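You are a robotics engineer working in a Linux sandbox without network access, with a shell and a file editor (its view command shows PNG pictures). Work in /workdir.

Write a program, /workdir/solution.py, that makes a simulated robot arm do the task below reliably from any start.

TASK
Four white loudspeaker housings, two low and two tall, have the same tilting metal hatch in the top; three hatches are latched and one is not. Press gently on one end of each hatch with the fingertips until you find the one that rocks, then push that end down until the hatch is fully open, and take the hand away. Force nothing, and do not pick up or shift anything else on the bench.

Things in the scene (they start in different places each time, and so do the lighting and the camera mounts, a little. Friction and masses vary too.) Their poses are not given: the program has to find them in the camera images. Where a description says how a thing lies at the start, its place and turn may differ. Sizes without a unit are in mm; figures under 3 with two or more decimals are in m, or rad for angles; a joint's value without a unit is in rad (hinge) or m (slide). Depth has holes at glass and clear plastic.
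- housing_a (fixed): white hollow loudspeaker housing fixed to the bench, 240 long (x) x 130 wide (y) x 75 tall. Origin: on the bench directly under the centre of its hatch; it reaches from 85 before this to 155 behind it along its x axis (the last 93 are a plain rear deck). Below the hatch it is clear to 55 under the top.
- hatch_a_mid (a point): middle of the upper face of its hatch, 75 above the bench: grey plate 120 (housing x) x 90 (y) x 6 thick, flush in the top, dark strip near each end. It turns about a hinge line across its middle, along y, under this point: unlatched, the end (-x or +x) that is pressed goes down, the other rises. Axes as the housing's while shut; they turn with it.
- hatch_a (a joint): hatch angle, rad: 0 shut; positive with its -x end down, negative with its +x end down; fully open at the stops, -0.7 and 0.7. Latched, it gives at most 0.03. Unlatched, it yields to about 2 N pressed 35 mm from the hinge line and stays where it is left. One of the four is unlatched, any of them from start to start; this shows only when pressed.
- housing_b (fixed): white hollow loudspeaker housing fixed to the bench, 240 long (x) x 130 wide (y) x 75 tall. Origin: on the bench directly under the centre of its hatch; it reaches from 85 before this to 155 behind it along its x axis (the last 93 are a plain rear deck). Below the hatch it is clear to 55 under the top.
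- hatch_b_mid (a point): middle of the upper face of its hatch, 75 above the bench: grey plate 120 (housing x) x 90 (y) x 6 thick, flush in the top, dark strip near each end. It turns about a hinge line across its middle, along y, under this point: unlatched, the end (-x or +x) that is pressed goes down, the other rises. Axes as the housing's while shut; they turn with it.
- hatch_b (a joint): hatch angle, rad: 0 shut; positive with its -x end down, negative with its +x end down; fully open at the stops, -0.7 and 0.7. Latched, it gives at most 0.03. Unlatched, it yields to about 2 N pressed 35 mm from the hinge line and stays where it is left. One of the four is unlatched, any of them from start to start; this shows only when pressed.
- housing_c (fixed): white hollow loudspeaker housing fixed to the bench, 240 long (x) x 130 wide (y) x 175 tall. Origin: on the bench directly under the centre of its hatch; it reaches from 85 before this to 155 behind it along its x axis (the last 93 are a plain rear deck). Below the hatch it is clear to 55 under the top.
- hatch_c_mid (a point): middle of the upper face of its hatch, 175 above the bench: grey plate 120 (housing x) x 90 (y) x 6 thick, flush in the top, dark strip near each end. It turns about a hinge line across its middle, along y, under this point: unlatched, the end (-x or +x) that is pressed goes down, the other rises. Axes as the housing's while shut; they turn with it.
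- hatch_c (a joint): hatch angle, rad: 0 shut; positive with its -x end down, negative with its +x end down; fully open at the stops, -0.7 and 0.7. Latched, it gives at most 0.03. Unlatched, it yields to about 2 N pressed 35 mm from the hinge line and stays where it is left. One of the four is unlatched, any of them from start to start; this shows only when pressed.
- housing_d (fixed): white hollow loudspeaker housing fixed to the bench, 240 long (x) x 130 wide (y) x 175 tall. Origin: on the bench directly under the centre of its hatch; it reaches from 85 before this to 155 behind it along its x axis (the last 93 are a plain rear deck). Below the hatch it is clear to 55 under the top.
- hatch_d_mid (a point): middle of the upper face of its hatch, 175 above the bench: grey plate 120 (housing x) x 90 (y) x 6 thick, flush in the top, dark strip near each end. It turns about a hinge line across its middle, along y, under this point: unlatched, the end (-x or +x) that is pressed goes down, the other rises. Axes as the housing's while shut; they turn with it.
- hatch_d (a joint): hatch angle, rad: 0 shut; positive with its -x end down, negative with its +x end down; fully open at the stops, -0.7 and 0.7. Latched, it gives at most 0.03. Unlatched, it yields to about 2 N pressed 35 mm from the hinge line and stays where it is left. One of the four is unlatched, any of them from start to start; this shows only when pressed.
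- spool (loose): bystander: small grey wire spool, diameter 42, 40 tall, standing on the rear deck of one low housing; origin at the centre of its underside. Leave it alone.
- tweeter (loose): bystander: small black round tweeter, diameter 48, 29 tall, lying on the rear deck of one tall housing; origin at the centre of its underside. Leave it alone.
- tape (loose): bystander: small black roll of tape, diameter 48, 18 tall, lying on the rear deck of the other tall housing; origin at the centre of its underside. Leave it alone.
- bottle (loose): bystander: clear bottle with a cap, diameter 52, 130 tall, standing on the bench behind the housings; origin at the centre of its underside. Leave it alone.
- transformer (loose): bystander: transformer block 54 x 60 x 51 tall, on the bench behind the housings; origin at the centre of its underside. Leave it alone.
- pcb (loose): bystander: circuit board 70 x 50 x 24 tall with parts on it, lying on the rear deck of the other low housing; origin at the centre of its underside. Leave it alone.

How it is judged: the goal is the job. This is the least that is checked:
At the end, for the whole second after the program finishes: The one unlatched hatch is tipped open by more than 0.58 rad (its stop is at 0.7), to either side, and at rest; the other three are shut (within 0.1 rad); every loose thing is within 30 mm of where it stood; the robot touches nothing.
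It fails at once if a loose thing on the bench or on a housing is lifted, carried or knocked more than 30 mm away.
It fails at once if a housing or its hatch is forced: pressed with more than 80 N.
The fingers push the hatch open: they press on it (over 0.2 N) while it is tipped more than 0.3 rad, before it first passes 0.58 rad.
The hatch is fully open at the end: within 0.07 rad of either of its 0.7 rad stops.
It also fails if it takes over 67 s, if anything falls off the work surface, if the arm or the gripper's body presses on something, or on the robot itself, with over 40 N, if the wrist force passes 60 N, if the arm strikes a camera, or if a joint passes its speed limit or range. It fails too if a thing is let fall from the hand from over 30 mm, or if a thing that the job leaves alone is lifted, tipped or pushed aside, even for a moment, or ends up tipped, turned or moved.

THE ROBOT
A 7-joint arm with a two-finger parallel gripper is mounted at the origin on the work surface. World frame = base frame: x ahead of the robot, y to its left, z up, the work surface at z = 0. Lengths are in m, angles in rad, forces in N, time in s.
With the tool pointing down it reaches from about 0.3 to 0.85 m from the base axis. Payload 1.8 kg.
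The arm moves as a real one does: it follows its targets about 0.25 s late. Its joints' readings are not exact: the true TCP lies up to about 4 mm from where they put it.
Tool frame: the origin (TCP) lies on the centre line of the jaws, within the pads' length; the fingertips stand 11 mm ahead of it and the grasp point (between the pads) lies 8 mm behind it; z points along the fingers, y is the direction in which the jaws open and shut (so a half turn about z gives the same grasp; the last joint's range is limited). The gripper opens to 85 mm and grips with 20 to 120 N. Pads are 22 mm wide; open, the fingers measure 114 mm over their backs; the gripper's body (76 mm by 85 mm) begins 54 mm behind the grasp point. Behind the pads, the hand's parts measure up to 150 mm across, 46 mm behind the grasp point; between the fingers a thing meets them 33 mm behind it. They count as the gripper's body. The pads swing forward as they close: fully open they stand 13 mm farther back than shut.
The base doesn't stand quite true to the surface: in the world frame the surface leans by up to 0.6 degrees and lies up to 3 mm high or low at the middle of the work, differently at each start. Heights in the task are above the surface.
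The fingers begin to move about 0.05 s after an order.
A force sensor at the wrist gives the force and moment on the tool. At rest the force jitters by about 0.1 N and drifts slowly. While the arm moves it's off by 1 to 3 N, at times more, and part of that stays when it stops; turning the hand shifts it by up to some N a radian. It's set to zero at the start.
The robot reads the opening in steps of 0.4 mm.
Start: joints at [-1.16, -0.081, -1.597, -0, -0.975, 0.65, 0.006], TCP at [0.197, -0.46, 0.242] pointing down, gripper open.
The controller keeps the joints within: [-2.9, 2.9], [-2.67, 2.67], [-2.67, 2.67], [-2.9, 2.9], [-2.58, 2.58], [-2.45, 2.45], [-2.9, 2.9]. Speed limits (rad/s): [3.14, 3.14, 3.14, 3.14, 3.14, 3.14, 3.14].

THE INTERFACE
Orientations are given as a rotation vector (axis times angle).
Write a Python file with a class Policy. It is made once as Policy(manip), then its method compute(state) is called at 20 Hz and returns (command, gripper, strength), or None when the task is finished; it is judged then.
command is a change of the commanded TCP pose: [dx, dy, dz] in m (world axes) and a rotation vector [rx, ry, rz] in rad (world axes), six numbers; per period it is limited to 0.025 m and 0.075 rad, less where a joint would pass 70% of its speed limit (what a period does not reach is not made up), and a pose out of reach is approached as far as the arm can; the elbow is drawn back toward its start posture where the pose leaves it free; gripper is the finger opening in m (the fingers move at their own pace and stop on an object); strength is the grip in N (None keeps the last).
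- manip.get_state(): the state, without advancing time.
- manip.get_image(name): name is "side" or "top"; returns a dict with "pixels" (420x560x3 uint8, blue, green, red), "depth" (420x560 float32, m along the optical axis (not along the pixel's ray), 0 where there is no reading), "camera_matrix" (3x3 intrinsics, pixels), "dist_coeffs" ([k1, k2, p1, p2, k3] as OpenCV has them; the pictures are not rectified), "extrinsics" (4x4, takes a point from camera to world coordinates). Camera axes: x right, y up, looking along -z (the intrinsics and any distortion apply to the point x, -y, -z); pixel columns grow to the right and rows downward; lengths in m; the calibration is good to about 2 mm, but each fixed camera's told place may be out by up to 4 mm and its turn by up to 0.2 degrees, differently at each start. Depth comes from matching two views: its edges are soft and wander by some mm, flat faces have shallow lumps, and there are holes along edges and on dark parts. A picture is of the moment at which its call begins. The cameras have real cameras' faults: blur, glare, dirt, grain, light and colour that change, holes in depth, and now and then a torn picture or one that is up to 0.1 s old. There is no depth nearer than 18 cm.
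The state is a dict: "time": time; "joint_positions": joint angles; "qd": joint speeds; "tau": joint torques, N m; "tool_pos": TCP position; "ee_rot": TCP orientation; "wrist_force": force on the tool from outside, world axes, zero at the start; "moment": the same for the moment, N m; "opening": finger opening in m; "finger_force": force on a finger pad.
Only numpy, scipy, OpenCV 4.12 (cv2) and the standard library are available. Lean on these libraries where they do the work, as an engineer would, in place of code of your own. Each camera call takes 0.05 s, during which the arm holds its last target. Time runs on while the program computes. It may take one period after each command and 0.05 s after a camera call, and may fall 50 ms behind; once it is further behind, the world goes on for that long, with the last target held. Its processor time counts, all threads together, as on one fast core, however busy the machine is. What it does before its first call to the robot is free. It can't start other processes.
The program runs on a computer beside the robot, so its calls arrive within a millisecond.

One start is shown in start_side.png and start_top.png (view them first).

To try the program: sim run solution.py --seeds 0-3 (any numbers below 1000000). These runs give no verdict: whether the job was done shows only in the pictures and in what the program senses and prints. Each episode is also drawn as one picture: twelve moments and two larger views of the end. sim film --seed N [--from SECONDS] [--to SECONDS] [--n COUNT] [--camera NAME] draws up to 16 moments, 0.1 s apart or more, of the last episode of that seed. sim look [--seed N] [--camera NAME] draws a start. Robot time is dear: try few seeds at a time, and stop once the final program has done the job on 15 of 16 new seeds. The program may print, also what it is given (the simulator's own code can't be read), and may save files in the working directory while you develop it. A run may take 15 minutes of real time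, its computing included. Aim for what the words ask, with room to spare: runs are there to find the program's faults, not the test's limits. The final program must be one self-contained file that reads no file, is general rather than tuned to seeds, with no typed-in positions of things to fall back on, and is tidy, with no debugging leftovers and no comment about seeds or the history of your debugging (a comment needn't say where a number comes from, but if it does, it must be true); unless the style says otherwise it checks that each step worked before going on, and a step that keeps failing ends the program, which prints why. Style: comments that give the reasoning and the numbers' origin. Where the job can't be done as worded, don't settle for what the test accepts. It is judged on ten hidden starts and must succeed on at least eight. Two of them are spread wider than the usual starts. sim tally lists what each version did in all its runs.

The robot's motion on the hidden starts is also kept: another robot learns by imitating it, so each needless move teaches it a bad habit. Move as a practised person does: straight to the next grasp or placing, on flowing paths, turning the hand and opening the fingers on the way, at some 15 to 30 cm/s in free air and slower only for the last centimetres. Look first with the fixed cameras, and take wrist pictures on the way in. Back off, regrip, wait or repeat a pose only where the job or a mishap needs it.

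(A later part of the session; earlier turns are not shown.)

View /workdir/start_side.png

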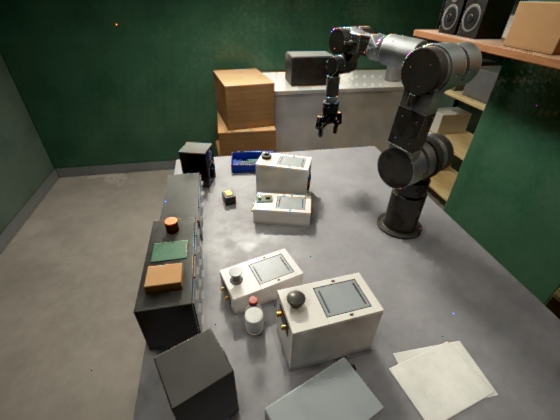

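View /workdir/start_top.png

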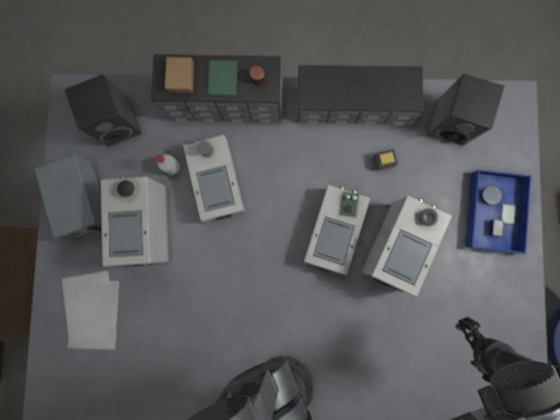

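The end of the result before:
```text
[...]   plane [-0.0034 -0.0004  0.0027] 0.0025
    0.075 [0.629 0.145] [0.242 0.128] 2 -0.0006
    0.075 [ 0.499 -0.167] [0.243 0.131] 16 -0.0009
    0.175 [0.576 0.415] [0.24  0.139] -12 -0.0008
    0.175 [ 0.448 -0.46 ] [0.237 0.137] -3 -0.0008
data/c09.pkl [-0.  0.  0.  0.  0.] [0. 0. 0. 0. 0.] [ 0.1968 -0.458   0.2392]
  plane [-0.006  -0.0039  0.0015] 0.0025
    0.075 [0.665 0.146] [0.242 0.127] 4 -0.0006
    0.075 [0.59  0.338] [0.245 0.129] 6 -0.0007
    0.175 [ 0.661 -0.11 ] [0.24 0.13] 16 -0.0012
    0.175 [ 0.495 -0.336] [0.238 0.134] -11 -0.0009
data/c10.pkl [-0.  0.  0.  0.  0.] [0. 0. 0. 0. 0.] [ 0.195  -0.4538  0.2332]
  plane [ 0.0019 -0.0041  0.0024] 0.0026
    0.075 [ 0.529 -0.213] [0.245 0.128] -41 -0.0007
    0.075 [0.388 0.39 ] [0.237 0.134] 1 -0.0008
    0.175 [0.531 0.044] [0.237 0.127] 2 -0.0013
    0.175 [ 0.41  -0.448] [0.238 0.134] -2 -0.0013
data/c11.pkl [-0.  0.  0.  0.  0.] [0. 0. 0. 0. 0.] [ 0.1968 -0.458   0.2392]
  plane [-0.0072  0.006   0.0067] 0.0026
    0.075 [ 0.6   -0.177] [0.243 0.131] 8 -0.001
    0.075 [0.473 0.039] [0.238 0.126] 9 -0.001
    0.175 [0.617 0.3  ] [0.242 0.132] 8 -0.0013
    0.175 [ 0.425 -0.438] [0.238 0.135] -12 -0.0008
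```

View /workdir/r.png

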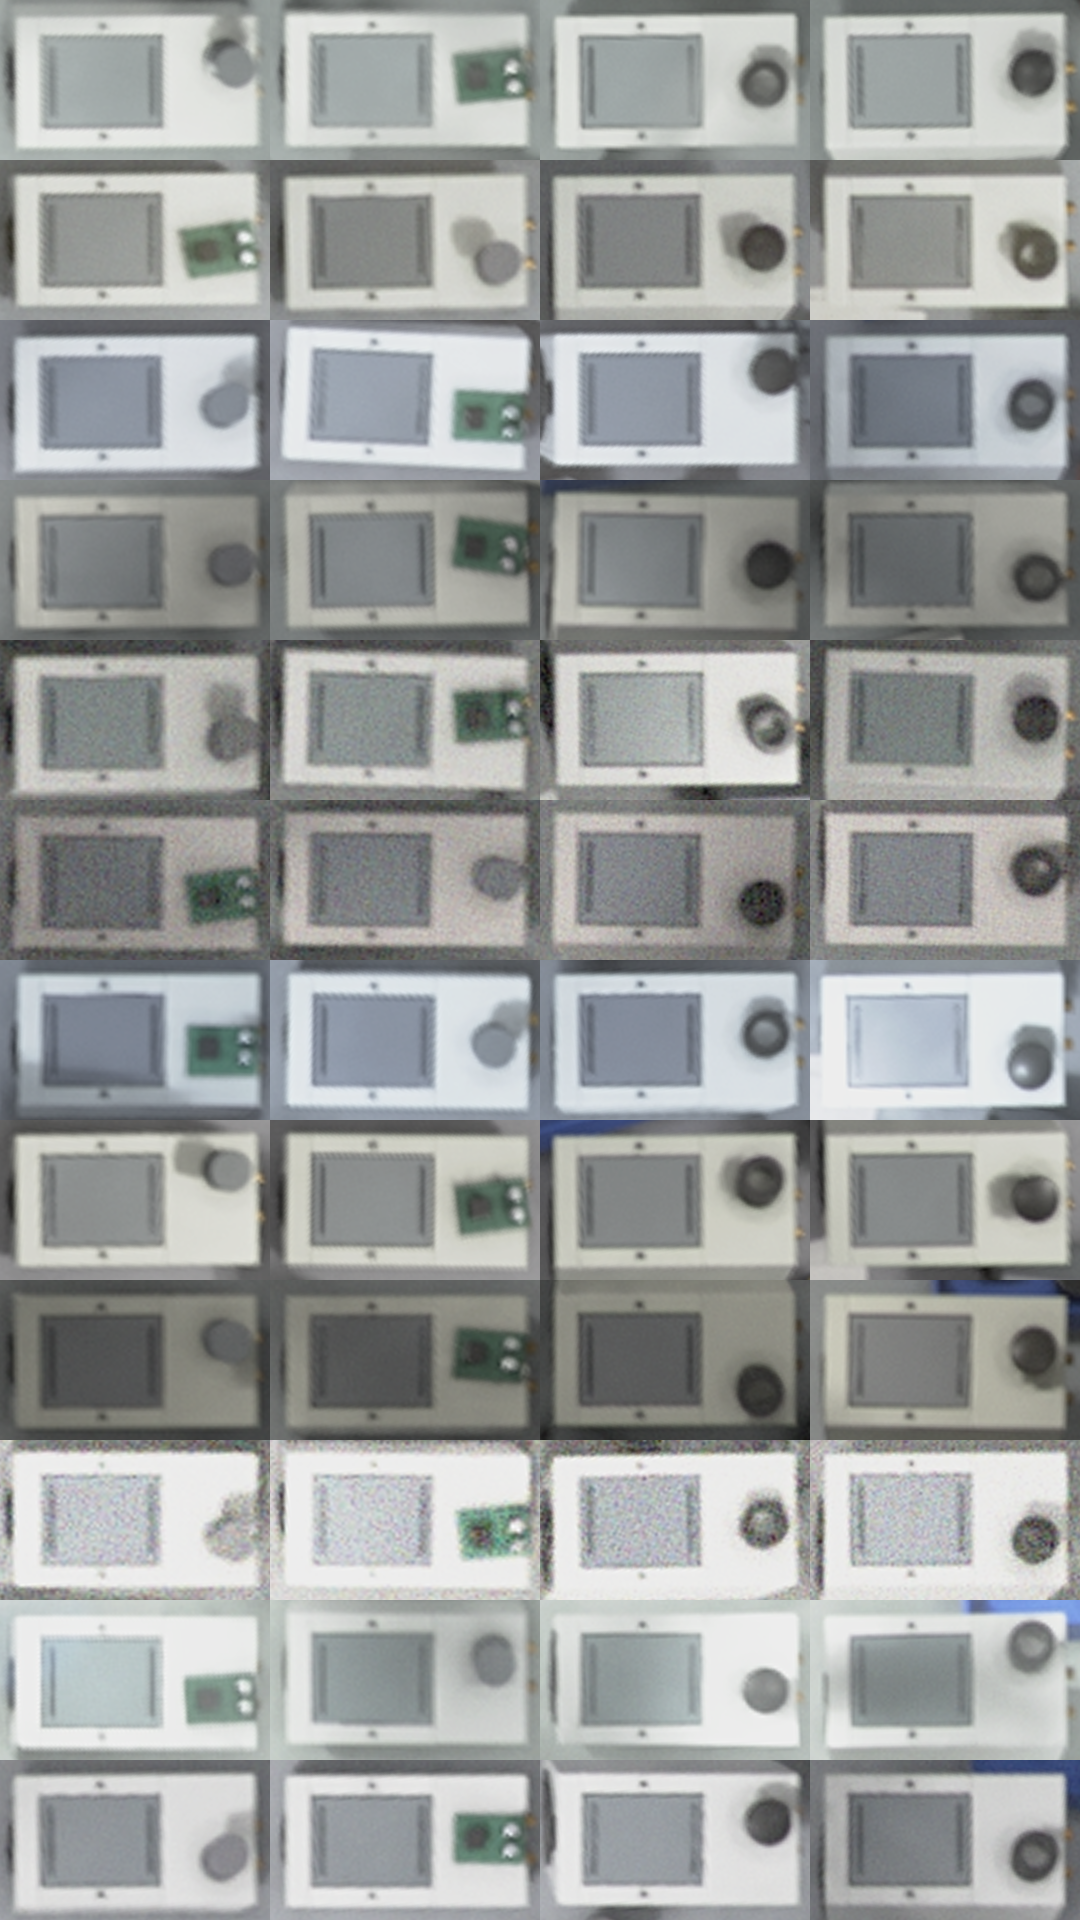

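```bash
cd /workdir; cat > per.py <<'E'
import cv2
import numpy as np
from scipy.spatial.transform import Rotation

cv2.setNumThreads(1)

HEIGHTS = (0.075, 0.175)
BODY_X, BODY_HALF_Y = (-0.085, 0.155), 0.065
PLATE_HALF = (0.060, 0.045)

def turn(yaw):
    """Plane rotation matrix; its columns are the turned x and y axes."""
    c, s = np.cos(yaw), np.sin(yaw)
    return np.array([[c, -s], [s, c]])

class View:
    def __init__(self, manip, name, count):
        shots = [manip.get_image(name) for _ in range(count)]
        self.grey = np.median([cv2.cvtColor(s["pixels"], cv2.COLOR_BGR2GRAY) for s in shots], axis=0).astype(np.float32)
        self.depth = np.median([s["depth"] for s in shots], axis=0).astype(np.float32)
        self.K, self.dist, self.T = (shots[0][k] for k in ("camera_matrix", "dist_coeffs", "extrinsics"))
E
cat > idn.py <<'E'
import numpy as np,pickle
class Policy:
    def __init__(s,m): s.L=[]; s.k=0
    def compute(s,st):
        k=s.k;s.k+=1;d=np.zeros(6)
        if 15<=k<35: d[:3]=[.005,.01,.001]; d[5]=.02
        if 60<=k<68: d[:3]=[0,0,.01]
        if 90<=k<110: d[:3]=[0,0,-.001]
        s.L.append(np.r_[st['time'],d,st['tool_pos'],st['ee_rot'],st['wrist_force'],st['opening'],st['joint_positions']])
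        if k==125:
            np.save('/workdir/data/id.npy',s.L);return None
        return d,0.,20
E
sim run idn.py --seeds 0; python3 -c "
import numpy as np
from scipy.spatial.transform import Rotation as R
np.set_printoptions(precision=1,suppress=True,linewidth=200)
L=np.load('data/id.npy');c=np.cumsum(L[:,1:4],0)-L[:,1:4]
for l,cc in zip(L,c):print('%.2f'%l[0],cc*1e3,(l[7:10]-[.197,-.46,.242])*1e3,R.from_rotvec(l[10:13]).as_euler('xyz',degrees=True),l[13:16],round(l[16]*1e3))
"; python3 -c "import matplotlib"
```

```text
seed 0: ran (7.55 s)
  peaks (forces smoothed over 0.04 s; joint_speed as a share of its limit): {'wrist_N': 1.96, 'joint_speed': 0.16}
seed 0 drawn, picture: /workdir/pics/film_13_0.png
1 run
0.00 [0. 0. 0.] [-2.   6.2 -8.8] [-179.9    1.1  -66.8] [0. 0. 0.] 85
0.05 [0. 0. 0.] [-2.2  7.  -9.7] [-179.9    1.2  -66.8] [ 0.2  0.5 -1. ] 85
0.10 [0. 0. 0.] [-2.1  6.4 -9. ] [-179.9    1.1  -66.8] [-0.  -0.1 -0.1] 80
0.15 [0. 0. 0.] [-1.9  5.9 -8.3] [-179.9    1.   -66.8] [ 0.1 -0.1  0.4] 73
0.20 [0. 0. 0.] [-2.   6.4 -9. ] [-179.9    1.1  -66.8] [-0.5  0.4 -0.6] 66
0.25 [0. 0. 0.] [-2.2  6.8 -9.5] [-179.9    1.2  -66.8] [-0.5  0.1 -1.1] 59
0.30 [0. 0. 0.] [-2.   6.3 -8.9] [-179.9    1.1  -66.8] [-0.4 -0.2 -0.2] 51
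0.35 [0. 0. 0.] [-1.9  6.1 -8.5] [-179.9    1.1  -66.8] [-0.1 -0.1  0.4] 44
0.40 [0. 0. 0.] [-2.1  6.5 -9.1] [-179.9    1.2  -66.8] [-0.3 -0.  -0.2] 36
0.45 [0. 0. 0.] [-2.1  6.7 -9.3] [-179.9    1.2  -66.8] [-0.1 -0.  -0.5] 28
0.50 [0. 0. 0.] [-2.   6.3 -8.8] [-179.9    1.1  -66.8] [-0.1 -0.2 -0.1] 20
0.55 [0. 0. 0.] [-2.   6.2 -8.7] [-179.9    1.1  -66.8] [-0.2 -0.4 -0.4] 12
0.60 [0. 0. 0.] [-2.1  6.5 -9.1] [-179.9    1.2  -66.8] [-0.3 -0.1 -0.7] 5
0.65 [0. 0. 0.] [-2.1  6.5 -9.2] [-179.9    1.2  -66.8] [-0.1  0.2 -0.5] 0
0.70 [0. 0. 0.] [-2.   6.3 -8.8] [-179.9    1.1  -66.8] [-0.4 -0.1 -0.2] 0
0.75 [0. 0. 0.] [-2.   6.3 -8.8] [-179.9    1.1  -66.8] [-0.1  0.   0.1] 0
0.80 [ 5. 10.  1.] [-2.1  6.5 -9.1] [-179.9    1.2  -66.8] [-0.4  0.4 -0.4] 0
0.85 [10. 20.  2.] [-2.1  6.5 -9.1] [-179.9    1.2  -66.8] [-0.1  0.1 -0.4] 0
0.90 [15. 30.  3.] [-1.6  6.5 -8.6] [-180.     1.1  -66.7] [-1.1 -1.2 -1. ] 0
0.95 [20. 40.  4.] [ 0.7  8.9 -6.7] [-179.9    0.9  -66.3] [-1.  -1.7 -1.1] 0
1.00 [25. 50.  5.] [ 4.5 13.7 -3.9] [-179.9    0.6  -65.6] [-0.1 -0.3 -0.8] 0
1.05 [30. 60.  6.] [ 8.6 20.2 -1.1] [-179.9    0.4  -64.8] [-0.6 -0.4 -0.1] 0
1.10 [35. 70.  7.] [13.2 28.1  1.2] [-179.9    0.3  -63.8] [-0.4 -0.1 -0.5] 0
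1.15 [40. 80.  8.] [18.  36.7  3. ] [-179.9    0.2  -62.8] [ 0.1  0.1 -0.3] 0
1.20 [45. 90.  9.] [22.8 45.7  4.3] [-179.9    0.1  -61.8] [ 0.3  0.8 -0.6] 0
1.25 [ 50. 100.  10.] [27.6 55.3  5.3] [-179.9    0.1  -60.7] [-0.8  0.1 -0.3] 0
1.30 [ 55. 110.  11.] [32.5 64.9  6.4] [-179.9    0.1  -59.5] [-1.5 -0.  -0.5] 0
1.35 [ 60. 120.  12.] [37.4 74.7  7.5] [-179.9    0.1  -58.4] [-1.   0.5 -1.3] 0
1.40 [ 65. 130.  13.] [42.4 84.5  8.5] [-179.9    0.1  -57.2] [-0.6  1.4 -0.8] 0
1.45 [ 70. 140.  14.] [47.4 94.3  9.6] [-179.9    0.1  -56.1] [-0.9 -0.6 -0.4] 0
1.50 [ 75. 150.  15.] [ 52.4 104.2  10.7] [-179.9    0.1  -54.9] [-0.7  1.  -0.5] 0
1.55 [ 80. 160.  16.] [ 57.4 114.2  11.7] [-179.9    0.1  -53.8] [-1.   0.7 -0.3] 0
1.60 [ 85. 170.  17.] [ 62.3 124.1  12.7] [-179.9    0.1  -52.6] [-0.9  1.1 -0.4] 0
1.65 [ 90. 180.  18.] [ 67.3 134.1  13.8] [-179.9    0.1  -51.5] [-0.7  1.   0.1] 0
1.70 [ 95. 190.  19.] [ 72.3 144.   14.8] [-179.9    0.   -50.4] [-1.2  0.1 -0.5] 0
1.75 [100. 200.  20.] [ 77.3 154.   15.8] [-179.9    0.   -49.2] [-1.   0.9 -0.9] 0
1.80 [100. 200.  20.] [ 82.3 164.   16.9] [-179.9    0.   -48.1] [-1.7  0.4 -0.6] 0
1.85 [100. 200.  20.] [ 87.2 173.9  17.9] [-179.9    0.   -46.9] [-0.4  0.8 -0.8] 0
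1.90 [100. 200.  20.] [ 91.2 182.3  18.9] [-179.9    0.   -45.9] [-0.4  1.2 -0.2] 0
1.95 [100. 200.  20.] [ 94.  188.2  19.7] [-179.9   -0.   -45.3] [-0.3  1.  -0.5] 0
2.00 [100. 200.  20.] [ 96.1 192.6  20.1] [-179.9   -0.   -44.8] [-1.1  0.8 -0.3] 0
2.05 [100. 200.  20.] [ 97.5 195.3  20.2] [-179.9   -0.   -44.5] [-0.9  0.5 -0.6] 0
2.10 [100. 200.  20.] [ 98.4 197.2  20.1] [-179.9   -0.   -44.3] [-1.6  0.4 -0.4] 0
2.15 [100. 200.  20.] [ 98.9 198.4  20. ] [-179.9    0.   -44.1] [-1.6  0.7 -1. ] 0
2.20 [100. 200.  20.] [ 99.2 199.1  19.9] [-179.9    0.   -44.1] [-1.9  0.4 -0.7] 0
2.25 [100. 200.  20.] [ 99.5 199.6  19.9] [-179.9    0.   -44. ] [-1.8  0.5 -0.6] 0
2.30 [100. 200.  20.] [ 99.7 200.   20. ] [-179.9    0.   -44. ] [-1.9  0.6 -0.6] 0
2.35 [100. 200.  20.] [ 99.6 200.   20. ] [-180.    0.  -44.] [-1.7  0.2 -0.3] 0
2.40 [100. 200.  20.] [ 99.6 200.1  20.1] [-180.    0.  -44.] [-1.8  0.5 -0.6] 0
2.45 [100. 200.  20.] [ 99.7 200.2  20.1] [-180.     0.   -43.9] [-1.8  0.5 -0.7] 0
2.50 [100. 200.  20.] [ 99.7 200.2  20.1] [-180.     0.   -43.9] [-1.8  0.2 -0.4] 0
2.55 [100. 200.  20.] [ 99.7 200.3  20.1] [-180.     0.   -43.9] [-1.7  0.2 -0.8] 0
2.60 [100. 200.  20.] [ 99.8 200.3  20.2] [-180.     0.   -43.9] [-1.7  0.3 -0.5] 0
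2.65 [100. 200.  20.] [ 99.8 200.4  20.2] [-180.     0.   -43.9] [-1.4  0.3 -0.7] 0
2.70 [100. 200.  20.] [ 99.8 200.4  20.2] [-180.     0.   -43.9] [-1.6  0.4 -0.7] 0
2.75 [100. 200.  20.] [ 99.8 200.4  20.2] [-180.     0.   -43.9] [-1.9  0.3 -0.6] 0
2.80 [100. 200.  20.] [ 99.8 200.4  20.2] [-180.     0.   -43.9] [-1.4  0.2 -0.6] 0
2.85 [100. 200.  20.] [ 99.8 200.5  20.2] [-180.     0.   -43.9] [-1.8  0.1 -0.7] 0
2.90 [100. 200.  20.] [ 99.9 200.5  20.2] [-180.     0.   -43.9] [-1.4  0.1 -0.7] 0
2.95 [100. 200.  20.] [ 99.9 200.5  20.2] [-180.     0.   -43.9] [-1.7  0.3 -0.7] 0
3.00 [100. 200.  20.] [ 99.8 200.5  20.2] [-180.     0.   -43.9] [-1.6 -0.1 -0.6] 0
3.05 [100. 200.  30.] [ 99.9 200.5  20.2] [-180.     0.   -43.9] [-1.5  0.2 -0.7] 0
3.10 [100. 200.  40.] [ 99.8 200.5  20.2] [-180.     0.   -43.9] [-1.4  0.4 -0.6] 0
3.15 [100. 200.  50.] [ 99.5 200.8  20.2] [180.    0.1 -43.9] [-1.2 -0.3 -1.5] 0
3.20 [100. 200.  60.] [ 98.3 202.   21.7] [180.    0.4 -43.9] [-1.9  0.1 -2.3] 0
3.25 [100. 200.  70.] [ 97.6 202.5  27.2] [180.    0.5 -43.9] [-2.   0.3 -1.6] 0
3.30 [100. 200.  80.] [ 98.6 201.6  36.2] [180.    0.3 -43.9] [-1.5 -0.  -1.2] 0
3.35 [100. 200.  90.] [ 99.8 200.5  46. ] [180.   -0.  -43.9] [-1.5 -1.  -0. ] 0
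3.40 [100. 200. 100.] [100.2 200.2  55.6] [-180.    -0.1  -43.9] [-1.9 -0.2 -0.1] 0
3.45 [100. 200. 100.] [100.1 200.3  65.4] [-180.    -0.2  -43.9] [-1.9  0.3  0. ] 0
3.50 [100. 200. 100.] [100.3 200.1  75.4] [-180.    -0.3  -43.9] [-1.3  0.9 -0.5] 0
3.55 [100. 200. 100.] [100.8 199.6  84.1] [-180.    -0.5  -43.9] [-1.2 -0.4  0.1] 0
3.60 [100. 200. 100.] [101.  199.5  90.3] [-180.    -0.6  -43.9] [-1.9  0.2 -0.1] 0
3.65 [100. 200. 100.] [100.7 199.7  94. ] [-180.    -0.5  -43.9] [-1.7  0.2  0.1] 0
3.70 [100. 200. 100.] [100.3 200.1  95.9] [-180.    -0.3  -43.9] [-1.6  0.2 -0.1] 0
3.75 [100. 200. 100.] [100.  200.4  97. ] [-180.    -0.2  -43.9] [-1.5  0.4 -0.9] 0
3.80 [100. 200. 100.] [ 99.8 200.5  97.6] [-180.    -0.1  -43.9] [-1.5  0.1 -0.5] 0
3.85 [100. 200. 100.] [ 99.7 200.6  98.2] [180.   -0.  -43.9] [-1.5  0.1 -0.4] 0
3.90 [100. 200. 100.] [ 99.7 200.6  98.7] [180.    0.  -43.9] [-1.5 -0.2 -0.7] 0
3.95 [100. 200. 100.] [ 99.7 200.6  99.1] [180.    0.  -43.9] [-1.6  0.3 -0.5] 0
4.00 [100. 200. 100.] [ 99.7 200.6  99.4] [180.    0.  -43.9] [-1.9  0.4 -0.5] 0
4.05 [100. 200. 100.] [ 99.8 200.6  99.6] [180.    0.  -43.9] [-1.6  0.2 -0.6] 0
4.10 [100. 200. 100.] [ 99.8 200.5  99.8] [180.    0.  -43.9] [-1.7  0.2 -0.4] 0
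4.15 [100. 200. 100.] [ 99.8 200.5  99.9] [180.    0.  -43.9] [-1.9  0.6 -0.3] 0
4.20 [100. 200. 100.] [ 99.8 200.5 100. ] [180.    0.  -43.9] [-1.6  0.4 -0.3] 0
4.25 [100. 200. 100.] [ 99.8 200.5 100.1] [180.    0.  -43.9] [-1.5  0.4 -0.3] 0
4.30 [100. 200. 100.] [ 99.8 200.5 100.1] [180.    0.  -43.9] [-1.5  0.4 -0.3] 0
4.35 [100. 200. 100.] [ 99.9 200.5 100.2] [180.    0.  -43.9] [-1.5  0.2 -0.4] 0
4.40 [100. 200. 100.] [ 99.9 200.5 100.2] [180.    0.  -43.9] [-1.7  0.4 -0.3] 0
4.45 [100. 200. 100.] [ 99.9 200.5 100.2] [180.    0.  -43.9] [-1.5  0.5 -0.5] 0
4.50 [100. 200. 100.] [ 99.9 200.5 100.2] [180.    0.  -43.9] [-1.4  0.3 -0.4] 0
4.55 [100. 200.  99.] [ 99.9 200.5 100.2] [180.    0.  -43.9] [-1.5  0.5 -0.3] 0
4.60 [100. 200.  98.] [ 99.9 200.5 100.2] [180.    0.  -43.9] [-1.4  0.5 -0.5] 0
4.65 [100. 200.  97.] [ 99.9 200.5 100.2] [180.    0.  -43.9] [-1.4  0.5 -0.5] 0
4.70 [100. 200.  96.] [ 99.9 200.5 100.2] [180.    0.  -43.9] [-1.7  0.5 -0.5] 0
4.75 [100. 200.  95.] [ 99.9 200.5 100.2] [180.    0.  -43.9] [-1.5  0.1 -0.3] 0
4.80 [100. 200.  94.] [ 99.9 200.5 100.2] [180.    0.  -43.9] [-1.4  0.4 -0.6] 0
4.85 [100. 200.  93.] [100.  200.3 100.2] [180.   -0.  -43.9] [-1.6  0.1 -0.4] 0
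4.90 [100. 200.  92.] [100.3 200.1  99.5] [-180.    -0.1  -43.9] [-1.3  0.2 -0.1] 0
4.95 [100. 200.  91.] [100.1 200.2  97.8] [180.   -0.  -43.9] [-1.3  0.4 -0.5] 0
5.00 [100. 200.  90.] [ 99.7 200.6  95.8] [180.    0.1 -43.9] [-1.6  0.1 -0.5] 0
5.05 [100. 200.  89.] [ 99.5 200.8  94.2] [180.    0.2 -43.9] [-1.7  0.1 -0.4] 0
5.10 [100. 200.  88.] [ 99.3 200.9  92.7] [180.    0.2 -43.9] [-1.8  0.1 -0.6] 0
5.15 [100. 200.  87.] [ 99.2 201.1  91.3] [180.    0.3 -43.9] [-2.2 -0.  -0.7] 0
5.20 [100. 200.  86.] [ 99.  201.2  89.9] [180.    0.4 -43.9] [-1.8 -0.2 -0.5] 0
5.25 [100. 200.  85.] [ 98.9 201.3  88.7] [180.    0.4 -43.9] [-1.9 -0.5 -0.3] 0
5.30 [100. 200.  84.] [ 99.1 201.1  87.9] [180.    0.3 -43.9] [-1.2  0.2 -0.5] 0
5.35 [100. 200.  83.] [ 99.4 200.9  87.3] [180.    0.2 -43.9] [-1.4  0.5  0.1] 0
5.40 [100. 200.  82.] [ 99.5 200.8  86.5] [180.    0.2 -43.9] [-1.7  0.5 -0.6] 0
5.45 [100. 200.  81.] [ 99.6 200.7  85.7] [180.    0.1 -43.9] [-1.6  0.1 -0.1] 0
5.50 [100. 200.  80.] [ 99.6 200.7  84.7] [180.    0.1 -43.9] [-1.8 -0.  -0.5] 0
5.55 [100. 200.  80.] [ 99.7 200.6  83.8] [180.    0.1 -43.9] [-1.4  0.1  0.2] 0
5.60 [100. 200.  80.] [ 99.7 200.6  82.9] [180.    0.1 -43.9] [-1.7 -0.  -0.4] 0
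5.65 [100. 200.  80.] [ 99.7 200.6  82. ] [180.    0.1 -43.9] [-1.8  0.3 -0.2] 0
5.70 [100. 200.  80.] [ 99.7 200.6  81.4] [180.    0.1 -43.9] [-1.7  0.2 -0.5] 0
5.75 [100. 200.  80.] [ 99.7 200.6  81. ] [180.    0.  -43.9] [-1.3  0.  -0.4] 0
5.80 [100. 200.  80.] [ 99.8 200.5  80.8] [180.    0.  -43.9] [-1.5  0.2 -0.5] 0
5.85 [100. 200.  80.] [ 99.8 200.5  80.7] [180.    0.  -43.9] [-1.4  0.2 -0.4] 0
5.90 [100. 200.  80.] [ 99.9 200.5  80.6] [180.    0.  -43.9] [-1.4  0.2 -0.2] 0
5.95 [100. 200.  80.] [ 99.9 200.5  80.5] [180.    0.  -43.9] [-1.3  0.1 -0.4] 0
6.00 [100. 200.  80.] [ 99.9 200.5  80.4] [180.    0.  -43.9] [-1.1  0.2 -0.2] 0
6.05 [100. 200.  80.] [ 99.9 200.4  80.4] [180.    0.  -43.9] [-1.5  0.1 -0.3] 0
6.10 [100. 200.  80.] [ 99.9 200.4  80.4] [180.    0.  -43.9] [-1.4  0.5 -0.2] 0
6.15 [100. 200.  80.] [ 99.9 200.4  80.4] [180.    0.  -43.9] [-1.2  0.1 -0.5] 0
6.20 [100. 200.  80.] [ 99.9 200.4  80.3] [180.    0.  -43.9] [-1.4  0.3 -0.3] 0
6.25 [100. 200.  80.] [ 99.9 200.4  80.3] [180.    0.  -43.9] [-1.5  0.3 -0.3] 0
Traceback (most recent call last):
  File "<string>", line 1, in <module>
    import matplotlib
ModuleNotFoundError: No module named 'matplotlib'
```

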